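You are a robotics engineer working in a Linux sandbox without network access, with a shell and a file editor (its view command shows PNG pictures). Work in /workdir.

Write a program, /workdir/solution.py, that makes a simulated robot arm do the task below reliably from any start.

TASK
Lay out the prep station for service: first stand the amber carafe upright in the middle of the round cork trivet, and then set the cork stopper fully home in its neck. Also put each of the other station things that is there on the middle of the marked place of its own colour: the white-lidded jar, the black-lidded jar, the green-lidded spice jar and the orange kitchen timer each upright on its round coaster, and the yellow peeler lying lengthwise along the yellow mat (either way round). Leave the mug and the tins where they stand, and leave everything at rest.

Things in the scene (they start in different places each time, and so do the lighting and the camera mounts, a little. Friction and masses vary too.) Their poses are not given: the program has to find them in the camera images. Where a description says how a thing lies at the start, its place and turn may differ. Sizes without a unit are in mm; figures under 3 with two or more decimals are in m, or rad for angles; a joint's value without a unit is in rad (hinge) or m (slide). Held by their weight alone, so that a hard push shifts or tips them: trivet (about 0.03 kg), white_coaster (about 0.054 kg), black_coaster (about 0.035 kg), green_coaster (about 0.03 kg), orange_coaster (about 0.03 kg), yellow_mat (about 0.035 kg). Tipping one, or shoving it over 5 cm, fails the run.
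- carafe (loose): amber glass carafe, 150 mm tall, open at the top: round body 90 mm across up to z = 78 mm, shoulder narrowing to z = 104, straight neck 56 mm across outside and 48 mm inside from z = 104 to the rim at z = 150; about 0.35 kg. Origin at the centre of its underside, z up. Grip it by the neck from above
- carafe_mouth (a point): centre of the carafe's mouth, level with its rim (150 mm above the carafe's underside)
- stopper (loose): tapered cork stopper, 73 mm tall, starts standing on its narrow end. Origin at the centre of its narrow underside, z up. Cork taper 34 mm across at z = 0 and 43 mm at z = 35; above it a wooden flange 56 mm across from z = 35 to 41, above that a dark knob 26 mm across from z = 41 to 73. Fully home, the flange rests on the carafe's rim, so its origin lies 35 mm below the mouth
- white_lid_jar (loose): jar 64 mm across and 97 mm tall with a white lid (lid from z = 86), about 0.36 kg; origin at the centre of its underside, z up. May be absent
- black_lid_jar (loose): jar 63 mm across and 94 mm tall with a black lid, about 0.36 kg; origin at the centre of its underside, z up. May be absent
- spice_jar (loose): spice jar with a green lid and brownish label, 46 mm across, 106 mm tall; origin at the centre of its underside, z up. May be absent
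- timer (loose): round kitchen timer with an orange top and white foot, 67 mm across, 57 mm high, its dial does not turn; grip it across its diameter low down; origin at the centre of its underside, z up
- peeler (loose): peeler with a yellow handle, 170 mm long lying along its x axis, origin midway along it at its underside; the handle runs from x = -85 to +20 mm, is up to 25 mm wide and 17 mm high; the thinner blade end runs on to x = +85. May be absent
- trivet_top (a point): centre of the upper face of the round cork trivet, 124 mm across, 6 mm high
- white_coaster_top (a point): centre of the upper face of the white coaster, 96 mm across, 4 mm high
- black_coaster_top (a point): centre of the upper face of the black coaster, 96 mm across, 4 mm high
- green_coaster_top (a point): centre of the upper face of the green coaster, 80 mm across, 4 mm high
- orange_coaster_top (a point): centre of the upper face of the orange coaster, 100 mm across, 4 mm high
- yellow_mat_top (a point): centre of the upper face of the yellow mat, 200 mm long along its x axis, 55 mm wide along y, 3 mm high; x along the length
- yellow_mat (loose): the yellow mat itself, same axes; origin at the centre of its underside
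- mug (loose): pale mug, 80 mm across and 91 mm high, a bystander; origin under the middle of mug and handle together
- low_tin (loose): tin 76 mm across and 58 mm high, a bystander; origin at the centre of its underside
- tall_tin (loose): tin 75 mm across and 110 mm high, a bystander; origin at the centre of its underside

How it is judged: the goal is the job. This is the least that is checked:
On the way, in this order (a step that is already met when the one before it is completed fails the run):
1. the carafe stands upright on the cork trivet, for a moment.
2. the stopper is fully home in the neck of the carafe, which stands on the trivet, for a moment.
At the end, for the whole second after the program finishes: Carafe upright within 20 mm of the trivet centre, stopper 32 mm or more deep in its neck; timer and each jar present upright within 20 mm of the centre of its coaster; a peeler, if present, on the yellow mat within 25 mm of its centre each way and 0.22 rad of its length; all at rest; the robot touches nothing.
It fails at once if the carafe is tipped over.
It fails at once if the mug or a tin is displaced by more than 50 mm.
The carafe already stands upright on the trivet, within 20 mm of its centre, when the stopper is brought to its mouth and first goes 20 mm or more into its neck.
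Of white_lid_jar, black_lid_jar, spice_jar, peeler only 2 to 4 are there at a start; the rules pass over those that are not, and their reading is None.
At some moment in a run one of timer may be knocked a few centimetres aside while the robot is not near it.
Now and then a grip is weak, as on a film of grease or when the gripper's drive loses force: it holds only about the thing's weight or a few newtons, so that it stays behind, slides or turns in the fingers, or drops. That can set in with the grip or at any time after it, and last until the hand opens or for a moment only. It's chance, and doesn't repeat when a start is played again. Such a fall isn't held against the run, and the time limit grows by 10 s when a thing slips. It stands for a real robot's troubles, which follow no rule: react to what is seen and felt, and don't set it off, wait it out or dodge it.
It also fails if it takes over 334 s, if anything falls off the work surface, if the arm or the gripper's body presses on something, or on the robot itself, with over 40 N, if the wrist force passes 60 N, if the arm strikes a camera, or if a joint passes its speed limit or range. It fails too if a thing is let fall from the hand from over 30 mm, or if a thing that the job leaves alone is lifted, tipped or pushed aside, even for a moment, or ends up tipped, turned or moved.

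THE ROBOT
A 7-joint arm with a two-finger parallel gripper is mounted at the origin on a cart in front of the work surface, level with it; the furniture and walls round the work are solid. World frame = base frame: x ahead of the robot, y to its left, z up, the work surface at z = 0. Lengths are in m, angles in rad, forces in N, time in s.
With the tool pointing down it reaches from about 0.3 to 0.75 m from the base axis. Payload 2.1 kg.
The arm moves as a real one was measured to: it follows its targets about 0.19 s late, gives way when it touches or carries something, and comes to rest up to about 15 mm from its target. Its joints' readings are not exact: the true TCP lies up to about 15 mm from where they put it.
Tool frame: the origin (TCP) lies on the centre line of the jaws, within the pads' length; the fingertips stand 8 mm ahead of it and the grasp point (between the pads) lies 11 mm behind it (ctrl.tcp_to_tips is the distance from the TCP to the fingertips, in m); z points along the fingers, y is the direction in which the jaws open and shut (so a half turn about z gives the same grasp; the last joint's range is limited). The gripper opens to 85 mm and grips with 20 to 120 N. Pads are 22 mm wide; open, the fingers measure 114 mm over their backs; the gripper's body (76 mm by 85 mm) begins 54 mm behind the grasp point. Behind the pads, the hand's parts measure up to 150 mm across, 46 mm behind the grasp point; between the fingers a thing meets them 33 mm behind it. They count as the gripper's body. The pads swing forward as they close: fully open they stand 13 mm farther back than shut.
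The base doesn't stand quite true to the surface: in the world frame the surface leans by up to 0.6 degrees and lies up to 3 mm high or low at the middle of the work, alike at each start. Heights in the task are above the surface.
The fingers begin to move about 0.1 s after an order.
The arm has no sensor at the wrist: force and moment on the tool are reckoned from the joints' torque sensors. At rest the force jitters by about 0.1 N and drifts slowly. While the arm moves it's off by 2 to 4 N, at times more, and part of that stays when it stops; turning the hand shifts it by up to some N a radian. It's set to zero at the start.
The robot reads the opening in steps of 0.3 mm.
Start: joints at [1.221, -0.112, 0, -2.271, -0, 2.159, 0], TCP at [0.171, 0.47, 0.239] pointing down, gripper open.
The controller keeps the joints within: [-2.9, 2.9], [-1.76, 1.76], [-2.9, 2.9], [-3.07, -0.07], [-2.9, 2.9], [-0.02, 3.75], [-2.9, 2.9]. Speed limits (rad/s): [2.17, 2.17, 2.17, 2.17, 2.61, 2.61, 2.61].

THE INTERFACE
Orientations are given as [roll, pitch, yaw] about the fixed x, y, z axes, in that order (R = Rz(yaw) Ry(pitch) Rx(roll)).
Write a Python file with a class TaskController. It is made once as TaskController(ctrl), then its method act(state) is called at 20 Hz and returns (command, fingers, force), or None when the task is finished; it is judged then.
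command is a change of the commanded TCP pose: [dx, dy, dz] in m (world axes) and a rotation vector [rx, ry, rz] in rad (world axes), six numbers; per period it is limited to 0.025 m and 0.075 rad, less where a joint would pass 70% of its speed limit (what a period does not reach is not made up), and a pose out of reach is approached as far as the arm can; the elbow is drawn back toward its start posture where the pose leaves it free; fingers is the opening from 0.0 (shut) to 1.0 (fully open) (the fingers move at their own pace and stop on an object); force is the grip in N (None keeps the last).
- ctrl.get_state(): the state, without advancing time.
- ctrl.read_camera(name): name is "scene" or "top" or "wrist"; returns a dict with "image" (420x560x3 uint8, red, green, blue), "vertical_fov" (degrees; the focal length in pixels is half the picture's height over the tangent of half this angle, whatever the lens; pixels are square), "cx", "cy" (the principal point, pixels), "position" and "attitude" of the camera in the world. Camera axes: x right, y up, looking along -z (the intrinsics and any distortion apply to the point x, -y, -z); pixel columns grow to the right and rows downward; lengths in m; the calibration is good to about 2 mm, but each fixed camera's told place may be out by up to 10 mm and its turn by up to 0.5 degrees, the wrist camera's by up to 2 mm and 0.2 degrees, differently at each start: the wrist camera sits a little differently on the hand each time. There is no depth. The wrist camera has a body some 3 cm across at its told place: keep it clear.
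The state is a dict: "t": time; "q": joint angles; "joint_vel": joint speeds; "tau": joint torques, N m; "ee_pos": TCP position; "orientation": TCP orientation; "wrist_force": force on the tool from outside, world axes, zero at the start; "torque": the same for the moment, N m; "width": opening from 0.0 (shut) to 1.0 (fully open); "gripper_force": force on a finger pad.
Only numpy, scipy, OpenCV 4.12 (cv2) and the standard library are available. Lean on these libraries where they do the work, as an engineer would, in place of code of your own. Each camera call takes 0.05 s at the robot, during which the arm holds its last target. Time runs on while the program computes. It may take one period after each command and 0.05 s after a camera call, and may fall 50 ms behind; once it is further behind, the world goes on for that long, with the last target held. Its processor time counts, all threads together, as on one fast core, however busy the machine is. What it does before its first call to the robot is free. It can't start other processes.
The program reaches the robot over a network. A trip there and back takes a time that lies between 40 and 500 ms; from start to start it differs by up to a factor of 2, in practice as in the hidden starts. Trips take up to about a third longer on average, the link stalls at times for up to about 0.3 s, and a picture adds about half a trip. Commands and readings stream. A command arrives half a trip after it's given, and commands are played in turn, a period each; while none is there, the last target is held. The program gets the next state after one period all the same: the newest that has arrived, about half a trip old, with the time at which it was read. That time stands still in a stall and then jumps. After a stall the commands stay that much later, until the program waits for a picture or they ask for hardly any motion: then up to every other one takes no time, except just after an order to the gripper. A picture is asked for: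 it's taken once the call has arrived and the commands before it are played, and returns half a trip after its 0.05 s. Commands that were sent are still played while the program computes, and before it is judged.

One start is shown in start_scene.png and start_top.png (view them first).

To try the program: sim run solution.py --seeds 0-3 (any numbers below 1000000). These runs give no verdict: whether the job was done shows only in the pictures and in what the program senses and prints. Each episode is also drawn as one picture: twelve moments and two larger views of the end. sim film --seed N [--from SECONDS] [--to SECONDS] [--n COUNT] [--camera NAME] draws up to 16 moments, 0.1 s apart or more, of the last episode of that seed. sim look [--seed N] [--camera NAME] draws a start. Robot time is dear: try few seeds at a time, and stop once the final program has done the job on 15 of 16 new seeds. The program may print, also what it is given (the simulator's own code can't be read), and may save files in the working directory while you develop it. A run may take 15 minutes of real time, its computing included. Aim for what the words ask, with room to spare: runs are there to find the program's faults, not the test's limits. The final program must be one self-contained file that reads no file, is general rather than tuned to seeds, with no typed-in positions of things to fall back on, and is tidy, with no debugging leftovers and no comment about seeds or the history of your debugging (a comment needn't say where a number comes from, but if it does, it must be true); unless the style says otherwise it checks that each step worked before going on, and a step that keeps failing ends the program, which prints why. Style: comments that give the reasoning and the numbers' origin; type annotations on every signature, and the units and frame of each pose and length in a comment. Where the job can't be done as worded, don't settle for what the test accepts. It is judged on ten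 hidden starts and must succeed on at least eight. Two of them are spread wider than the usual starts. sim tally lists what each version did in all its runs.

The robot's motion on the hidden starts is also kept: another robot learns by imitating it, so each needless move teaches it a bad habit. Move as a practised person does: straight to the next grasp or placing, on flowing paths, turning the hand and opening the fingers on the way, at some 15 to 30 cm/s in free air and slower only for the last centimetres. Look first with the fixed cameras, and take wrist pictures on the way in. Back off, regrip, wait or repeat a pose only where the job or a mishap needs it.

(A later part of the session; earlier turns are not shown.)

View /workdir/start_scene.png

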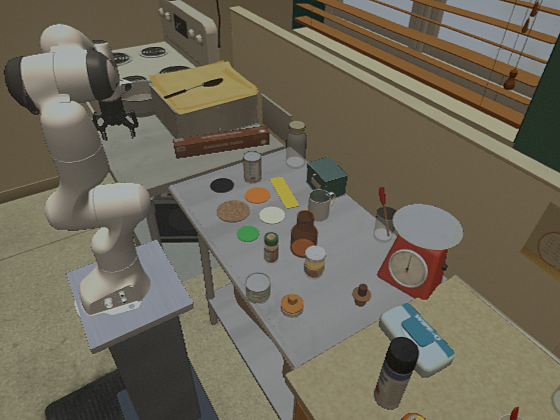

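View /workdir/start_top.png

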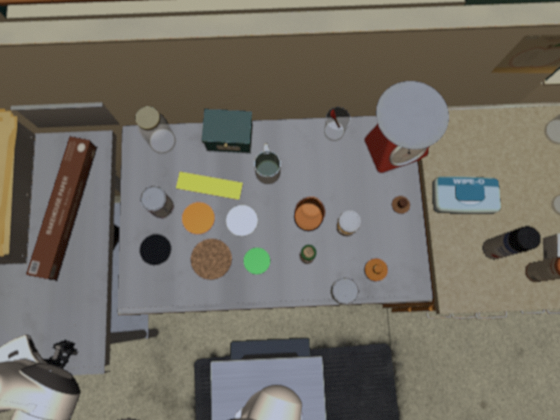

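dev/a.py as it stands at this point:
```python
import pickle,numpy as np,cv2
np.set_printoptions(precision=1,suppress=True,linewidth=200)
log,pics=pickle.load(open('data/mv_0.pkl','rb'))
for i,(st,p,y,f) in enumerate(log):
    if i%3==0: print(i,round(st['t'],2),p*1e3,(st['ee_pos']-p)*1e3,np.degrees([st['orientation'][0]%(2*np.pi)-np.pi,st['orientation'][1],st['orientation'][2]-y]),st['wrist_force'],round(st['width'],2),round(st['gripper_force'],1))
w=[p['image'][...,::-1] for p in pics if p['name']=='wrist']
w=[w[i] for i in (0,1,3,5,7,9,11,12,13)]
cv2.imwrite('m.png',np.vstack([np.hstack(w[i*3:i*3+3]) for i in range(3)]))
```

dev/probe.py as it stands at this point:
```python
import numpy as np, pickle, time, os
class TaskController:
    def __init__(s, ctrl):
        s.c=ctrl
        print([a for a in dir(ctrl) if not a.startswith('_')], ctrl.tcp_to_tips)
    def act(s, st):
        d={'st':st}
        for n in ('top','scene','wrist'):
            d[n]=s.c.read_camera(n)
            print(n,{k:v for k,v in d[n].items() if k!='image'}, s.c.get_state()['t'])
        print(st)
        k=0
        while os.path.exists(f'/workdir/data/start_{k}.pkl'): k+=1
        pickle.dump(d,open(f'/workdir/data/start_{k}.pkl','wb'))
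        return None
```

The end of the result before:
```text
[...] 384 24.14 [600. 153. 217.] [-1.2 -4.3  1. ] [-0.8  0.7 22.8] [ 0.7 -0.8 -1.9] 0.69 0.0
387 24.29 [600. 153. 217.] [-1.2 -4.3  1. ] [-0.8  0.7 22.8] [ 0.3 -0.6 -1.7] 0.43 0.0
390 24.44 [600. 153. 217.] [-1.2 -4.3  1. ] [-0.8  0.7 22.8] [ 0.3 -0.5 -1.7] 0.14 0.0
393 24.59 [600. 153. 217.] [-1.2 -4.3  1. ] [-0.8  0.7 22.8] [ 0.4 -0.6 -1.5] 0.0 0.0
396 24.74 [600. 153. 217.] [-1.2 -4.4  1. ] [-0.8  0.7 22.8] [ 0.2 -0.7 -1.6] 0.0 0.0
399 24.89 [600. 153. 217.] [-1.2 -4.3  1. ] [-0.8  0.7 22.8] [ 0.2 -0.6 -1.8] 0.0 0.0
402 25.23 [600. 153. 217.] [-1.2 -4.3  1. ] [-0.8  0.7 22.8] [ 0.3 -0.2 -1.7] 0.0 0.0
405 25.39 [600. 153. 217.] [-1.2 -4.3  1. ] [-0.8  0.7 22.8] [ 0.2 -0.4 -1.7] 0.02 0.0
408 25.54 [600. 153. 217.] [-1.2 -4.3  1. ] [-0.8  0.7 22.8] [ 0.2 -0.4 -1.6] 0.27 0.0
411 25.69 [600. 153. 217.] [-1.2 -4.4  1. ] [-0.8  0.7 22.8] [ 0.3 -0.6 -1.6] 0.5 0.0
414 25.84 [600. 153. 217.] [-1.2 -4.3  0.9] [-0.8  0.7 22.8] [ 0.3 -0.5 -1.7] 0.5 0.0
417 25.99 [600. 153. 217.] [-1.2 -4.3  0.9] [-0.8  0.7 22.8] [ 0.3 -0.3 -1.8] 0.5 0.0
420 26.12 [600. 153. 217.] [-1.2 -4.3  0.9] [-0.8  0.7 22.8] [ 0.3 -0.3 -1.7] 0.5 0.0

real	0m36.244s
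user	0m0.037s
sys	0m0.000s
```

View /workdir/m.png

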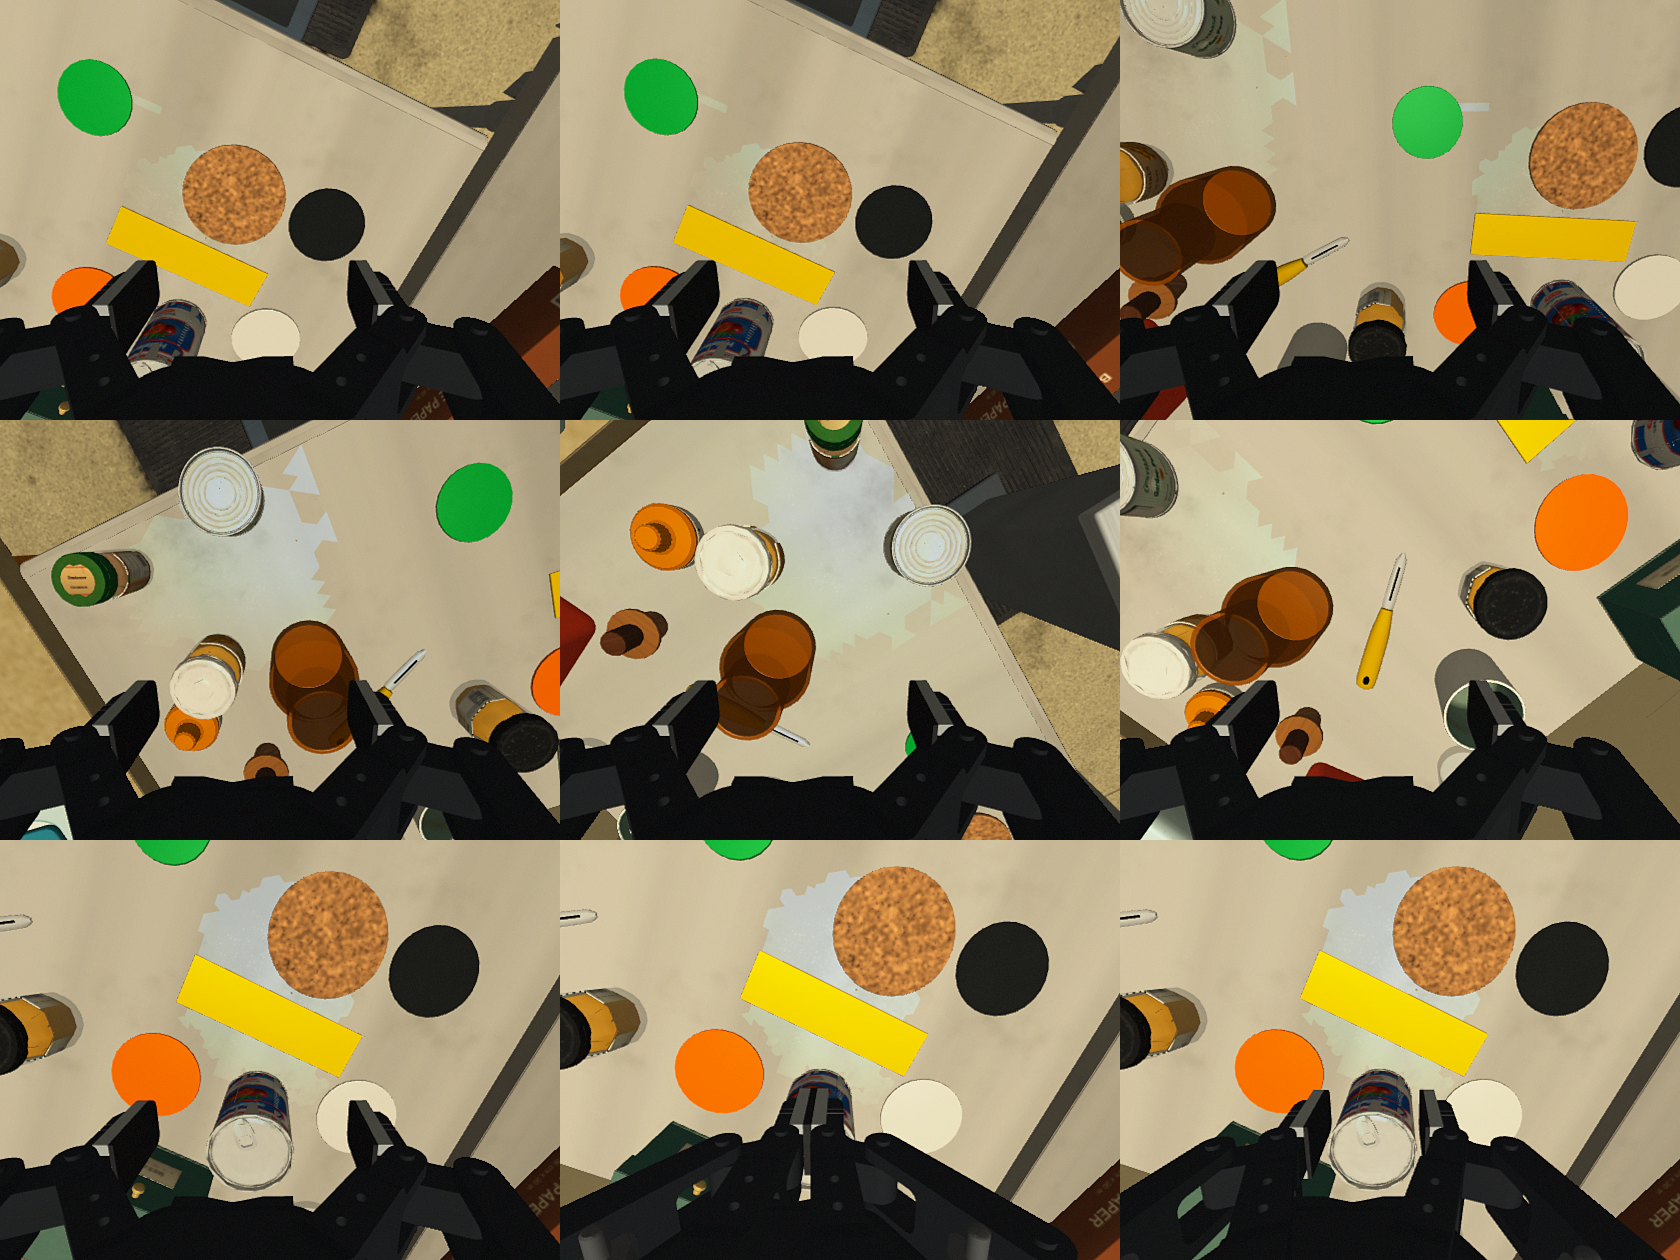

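```bash
cd /workdir; sed -i '/print(/d' dev/probe.py; sim run dev/probe.py --seeds 2-23 | grep ran; cat > dev/a.py <<'E'
import pickle,numpy as np,cv2
ims=[]
for k in range(24):
    d=pickle.load(open(f'data/start_{k}.pkl','rb')); print(k,d['top']['position'].round(3),d['top']['attitude'].round(3),d['scene']['position'].round(3),d['scene']['attitude'].round(3))
    ims.append((d['top']['image'][70:340,90:470,::-1],d['scene']['image'][110:380,130:510,::-1]))
for n,sel in (('m',range(10,22)),):
  m=np.vstack([np.hstack([ims[i][0] for i in list(sel)[r*4:r*4+4]]) for r in range(3)])
  cv2.imwrite('m.png',cv2.resize(m,None,fx=1.3,fy=1.3,interpolation=cv2.INTER_CUBIC))
m=np.vstack([np.hstack([ims[i][1][20:240,20:300] for i in range(10+r*3,13+r*3)]) for r in range(2)])
cv2.imwrite('m2.png',cv2.resize(m,None,fx=2.3,fy=2.3,interpolation=cv2.INTER_CUBIC))
E
python3 dev/a.py
```

View /workdir/m.png

View /workdir/m2.png

```text
seed 2: ran (2.12 s)
seed 3: ran (1.83 s)
seed 4: ran (1.91 s)
seed 5: ran (2.17 s)
seed 6: ran (2.09 s)
seed 7: ran (1.87 s)
seed 8: ran (2.03 s)
seed 9: ran (2.01 s)
seed 10: ran (1.88 s)
seed 11: ran (2.18 s)
seed 12: ran (1.92 s)
seed 13: ran (1.97 s)
seed 14: ran (2.2 s)
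seed 15: ran (1.94 s)
seed 16: ran (1.93 s)
seed 17: ran (2.13 s)
seed 18: ran (2.13 s)
seed 19: ran (2.19 s)
seed 20: ran (2.13 s)
seed 21: ran (1.82 s)
seed 22: ran (2.02 s)
seed 23: ran (1.96 s)
0 [ 0.282 -0.034  1.394] [ 0.186  0.003 -1.59 ] [-0.047 -0.978  1.038] [ 0.886  0.003 -0.577]
1 [ 0.287 -0.025  1.401] [ 0.21   0.003 -1.578] [-0.065 -0.998  1.039] [ 0.881  0.028 -0.586]
2 [ 0.286 -0.044  1.421] [ 0.193  0.007 -1.583] [-0.06  -0.982  1.048] [ 0.882 -0.023 -0.542]
3 [ 0.272 -0.044  1.427] [ 0.207  0.013 -1.596] [-0.07  -0.995  1.044] [ 0.88  -0.002 -0.57 ]
4 [ 0.285 -0.036  1.389] [ 0.213  0.012 -1.646] [-0.054 -0.972  1.063] [ 0.857 -0.002 -0.574]
5 [ 0.259 -0.037  1.421] [ 0.219  0.007 -1.611] [-0.058 -0.967  1.04 ] [ 0.891  0.011 -0.592]
6 [ 0.265 -0.054  1.421] [ 0.203  0.002 -1.545] [-0.046 -0.966  1.065] [ 0.877  0.014 -0.581]
7 [ 0.282 -0.026  1.39 ] [ 0.196 -0.023 -1.583] [-0.079 -0.988  1.035] [ 0.898  0.014 -0.608]
8 [ 0.259 -0.032  1.416] [ 0.222  0.008 -1.667] [-0.077 -0.978  1.057] [ 0.883 -0.019 -0.596]
9 [ 0.259 -0.04   1.422] [ 2.230e-01 -1.000e-03 -1.496e+00] [-0.07  -0.964  1.037] [ 0.882  0.004 -0.583]
10 [ 0.274 -0.043  1.425] [ 0.202  0.017 -1.693] [-0.078 -0.973  1.037] [ 0.889 -0.023 -0.582]
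11 [ 0.259 -0.039  1.393] [ 2.260e-01  1.000e-03 -1.554e+00] [-0.078 -0.973  1.057] [ 0.873 -0.014 -0.559]
12 [ 0.264 -0.045  1.423] [ 0.214  0.003 -1.559] [-0.05  -0.979  1.05 ] [ 0.864 -0.006 -0.554]
13 [ 0.285 -0.051  1.403] [ 0.197  0.025 -1.589] [-0.061 -0.978  1.039] [ 0.871 -0.017 -0.563]
14 [ 0.26  -0.038  1.394] [ 0.231  0.008 -1.566] [-0.06  -0.979  1.035] [ 0.901  0.006 -0.584]
15 [ 0.267 -0.054  1.394] [ 0.218  0.009 -1.514] [-0.085 -0.983  1.031] [ 0.888 -0.011 -0.59 ]
16 [ 0.254 -0.043  1.425] [ 2.090e-01 -1.000e-03 -1.546e+00] [-0.067 -1.     1.05 ] [ 0.886 -0.001 -0.559]
17 [ 0.279 -0.028  1.39 ] [ 0.19   0.004 -1.591] [-0.054 -0.987  1.042] [ 0.885  0.01  -0.575]
18 [ 0.256 -0.05   1.414] [ 0.221  0.01  -1.515] [-0.058 -0.984  1.055] [ 0.891  0.01  -0.579]
19 [ 0.268 -0.044  1.42 ] [ 0.219  0.011 -1.572] [-0.061 -0.998  1.053] [ 0.888  0.001 -0.548]
20 [ 0.291 -0.031  1.422] [ 0.191 -0.019 -1.589] [-0.076 -0.989  1.036] [ 0.889  0.01  -0.611]
21 [ 0.284 -0.048  1.432] [ 0.217  0.004 -1.567] [-0.07  -0.987  1.075] [ 0.879 -0.017 -0.558]
22 [ 0.284 -0.046  1.43 ] [ 2.080e-01  1.000e-03 -1.545e+00] [-0.087 -0.969  1.044] [ 0.877 -0.009 -0.592]
23 [ 0.268 -0.04   1.422] [ 2.050e-01 -1.000e-03 -1.653e+00] [-0.071 -1.     1.042] [ 0.885 -0.011 -0.555]
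```

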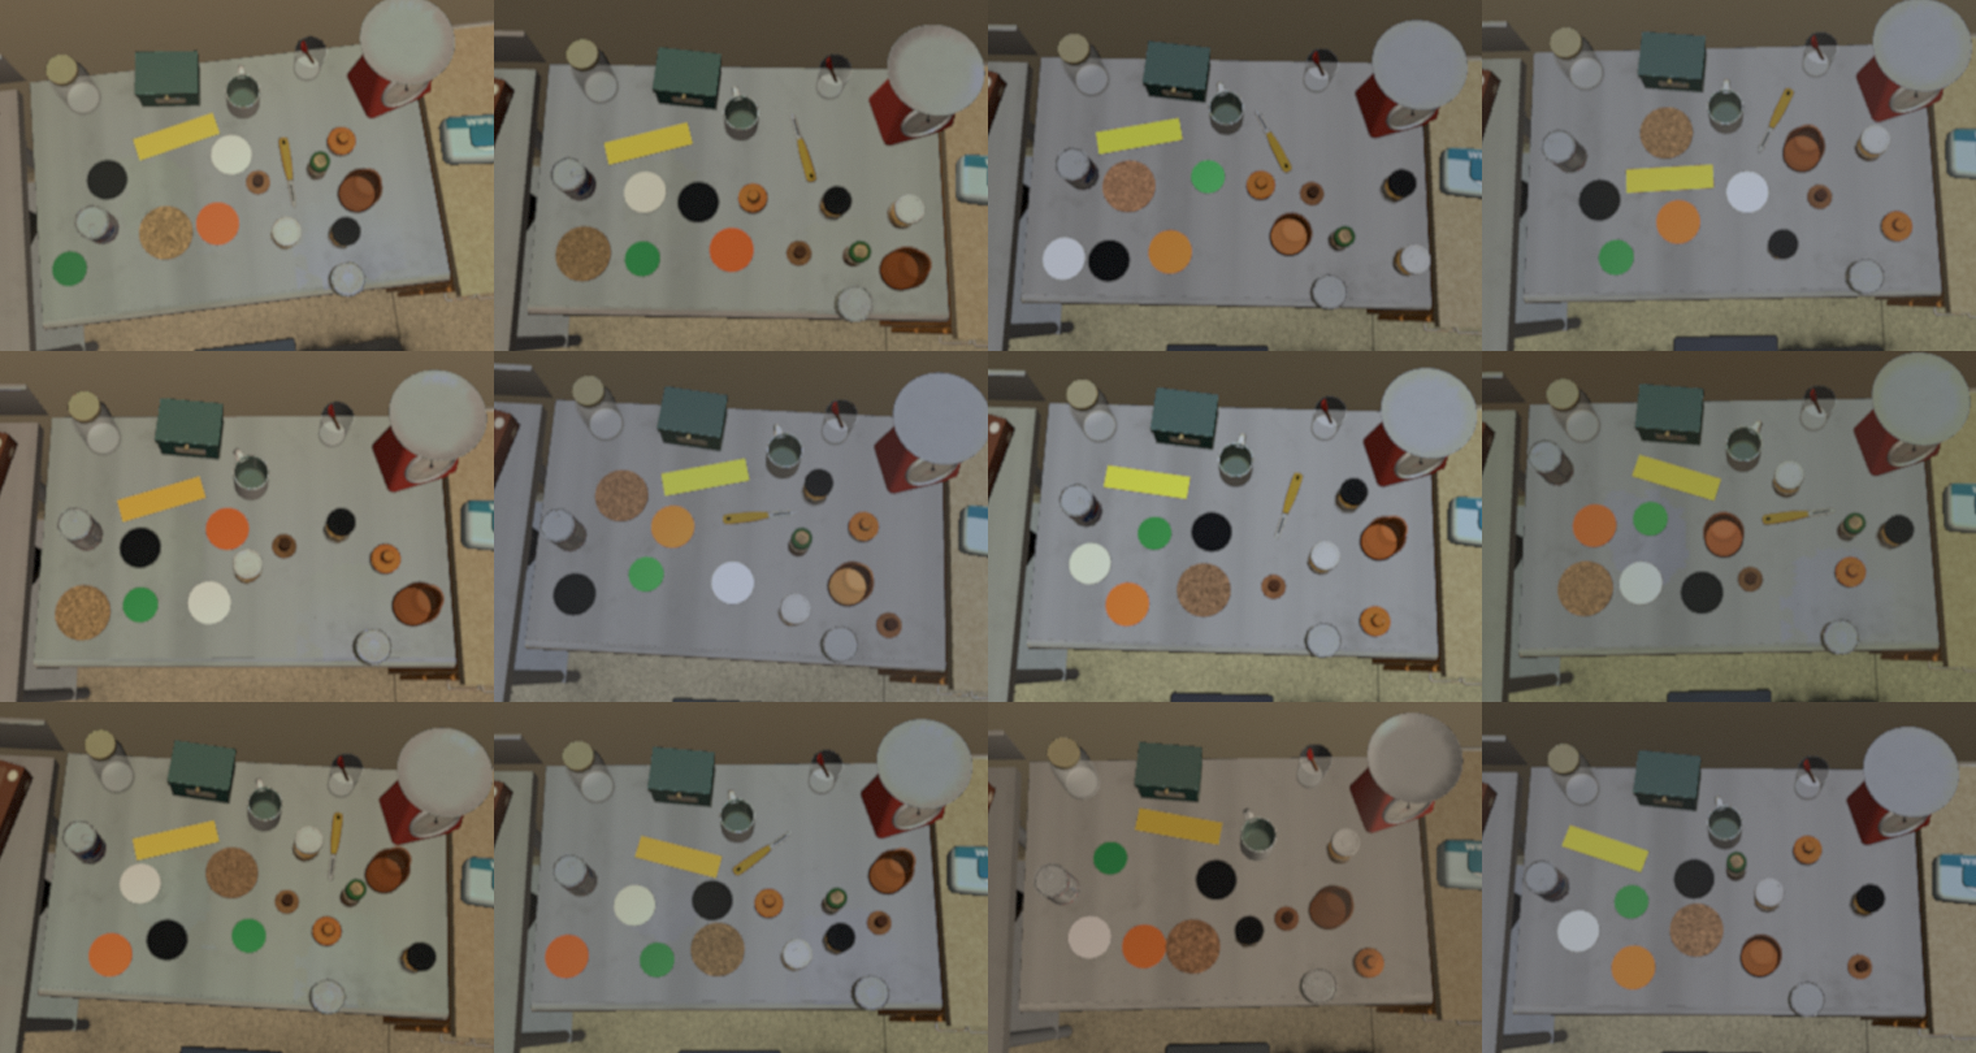

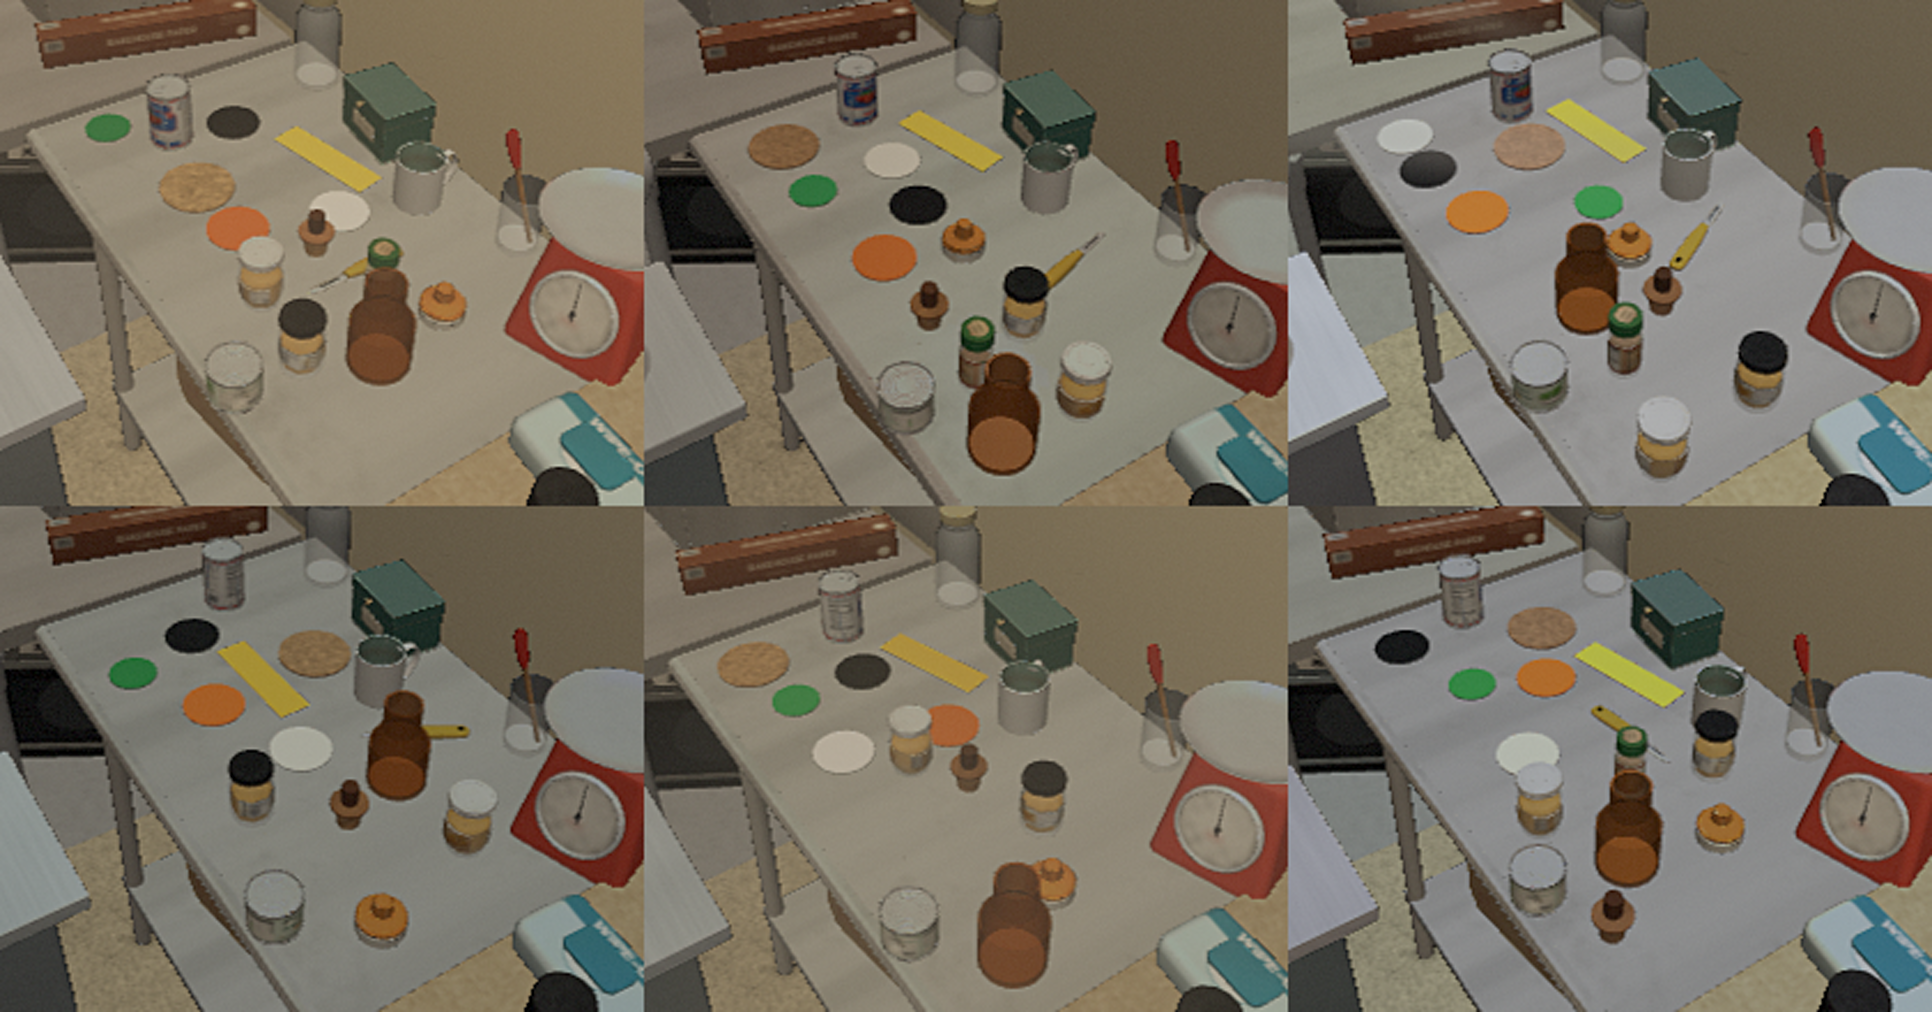

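```bash
cd /workdir; cat > dev/u.py <<'E'
import pickle,numpy as np,cv2
from scipy.spatial.transform import Rotation as R
np.set_printoptions(precision=3,suppress=True,linewidth=200)
def P(c):
    f=210/np.tan(np.radians(c['vertical_fov'])/2)
    K=np.array([[f,0,c['cx']],[0,f,c['cy']],[0,0,1]])
    Rm=np.diag([1,-1,-1])@R.from_euler('xyz',c['attitude']).as_matrix().T
    return K@np.c_[Rm,-Rm@c['position']]
def rect(c,z=0,res=.002,x0=.9,y0=.55,w=1.1,h=.7):
    A=np.array([[0,-res,x0],[-res,0,y0],[0,0,z],[0,0,1]])
    return cv2.warpPerspective(c['image'],P(c)@A,(int(w/res),int(h/res)),flags=cv2.INTER_LINEAR|cv2.WARP_INVERSE_MAP)
def tile(ims,n):
    ims=list(ims)
    while len(ims)%n: ims.append(np.zeros_like(ims[0]))
    return np.vstack([np.hstack(ims[i:i+n]) for i in range(0,len(ims),n)])
E
cat > dev/a.py <<'E'
from u import *
ims=[]
for k in (20,15,17):
    d=pickle.load(open(f'data/start_{k}.pkl','rb'))
    for n in ('top','scene'):
        r=rect(d[n]).astype(float); m=np.median(r[80:280,80:450].reshape(-1,3),0); print(m)
        r=np.clip(r/m*150,0,255).astype(np.uint8).copy()
        r[::50]=0; r[:,25::50]=0
        ims.append(r)
log,pics=pickle.load(open('data/mv_0.pkl','rb'))
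w=[p for p in pics if p['name']=='wrist']
for p in [pics[0]]+[w[i] for i in (1,3,5,7,9)]:
    r=rect(p); r[::50]=0; r[:,25::50]=0; ims.append(r)
cv2.imwrite('m.png',tile(ims,3)[...,::-1])
cv2.imwrite('m2.png',cv2.resize(np.hstack([w[7]['image'][60:360,20:300],w[9]['image'][100:400,0:400]]),None,fx=2.8,fy=2.8,interpolation=cv2.INTER_CUBIC)[...,::-1])
E
python3 dev/a.py
```

View /workdir/m.png

View /workdir/m2.png

```text
[120. 111.  98.]
[138. 128. 112.]
[122. 124. 126.]
[136. 135. 135.]
[115. 117. 113.]
[152. 152. 129.]
```

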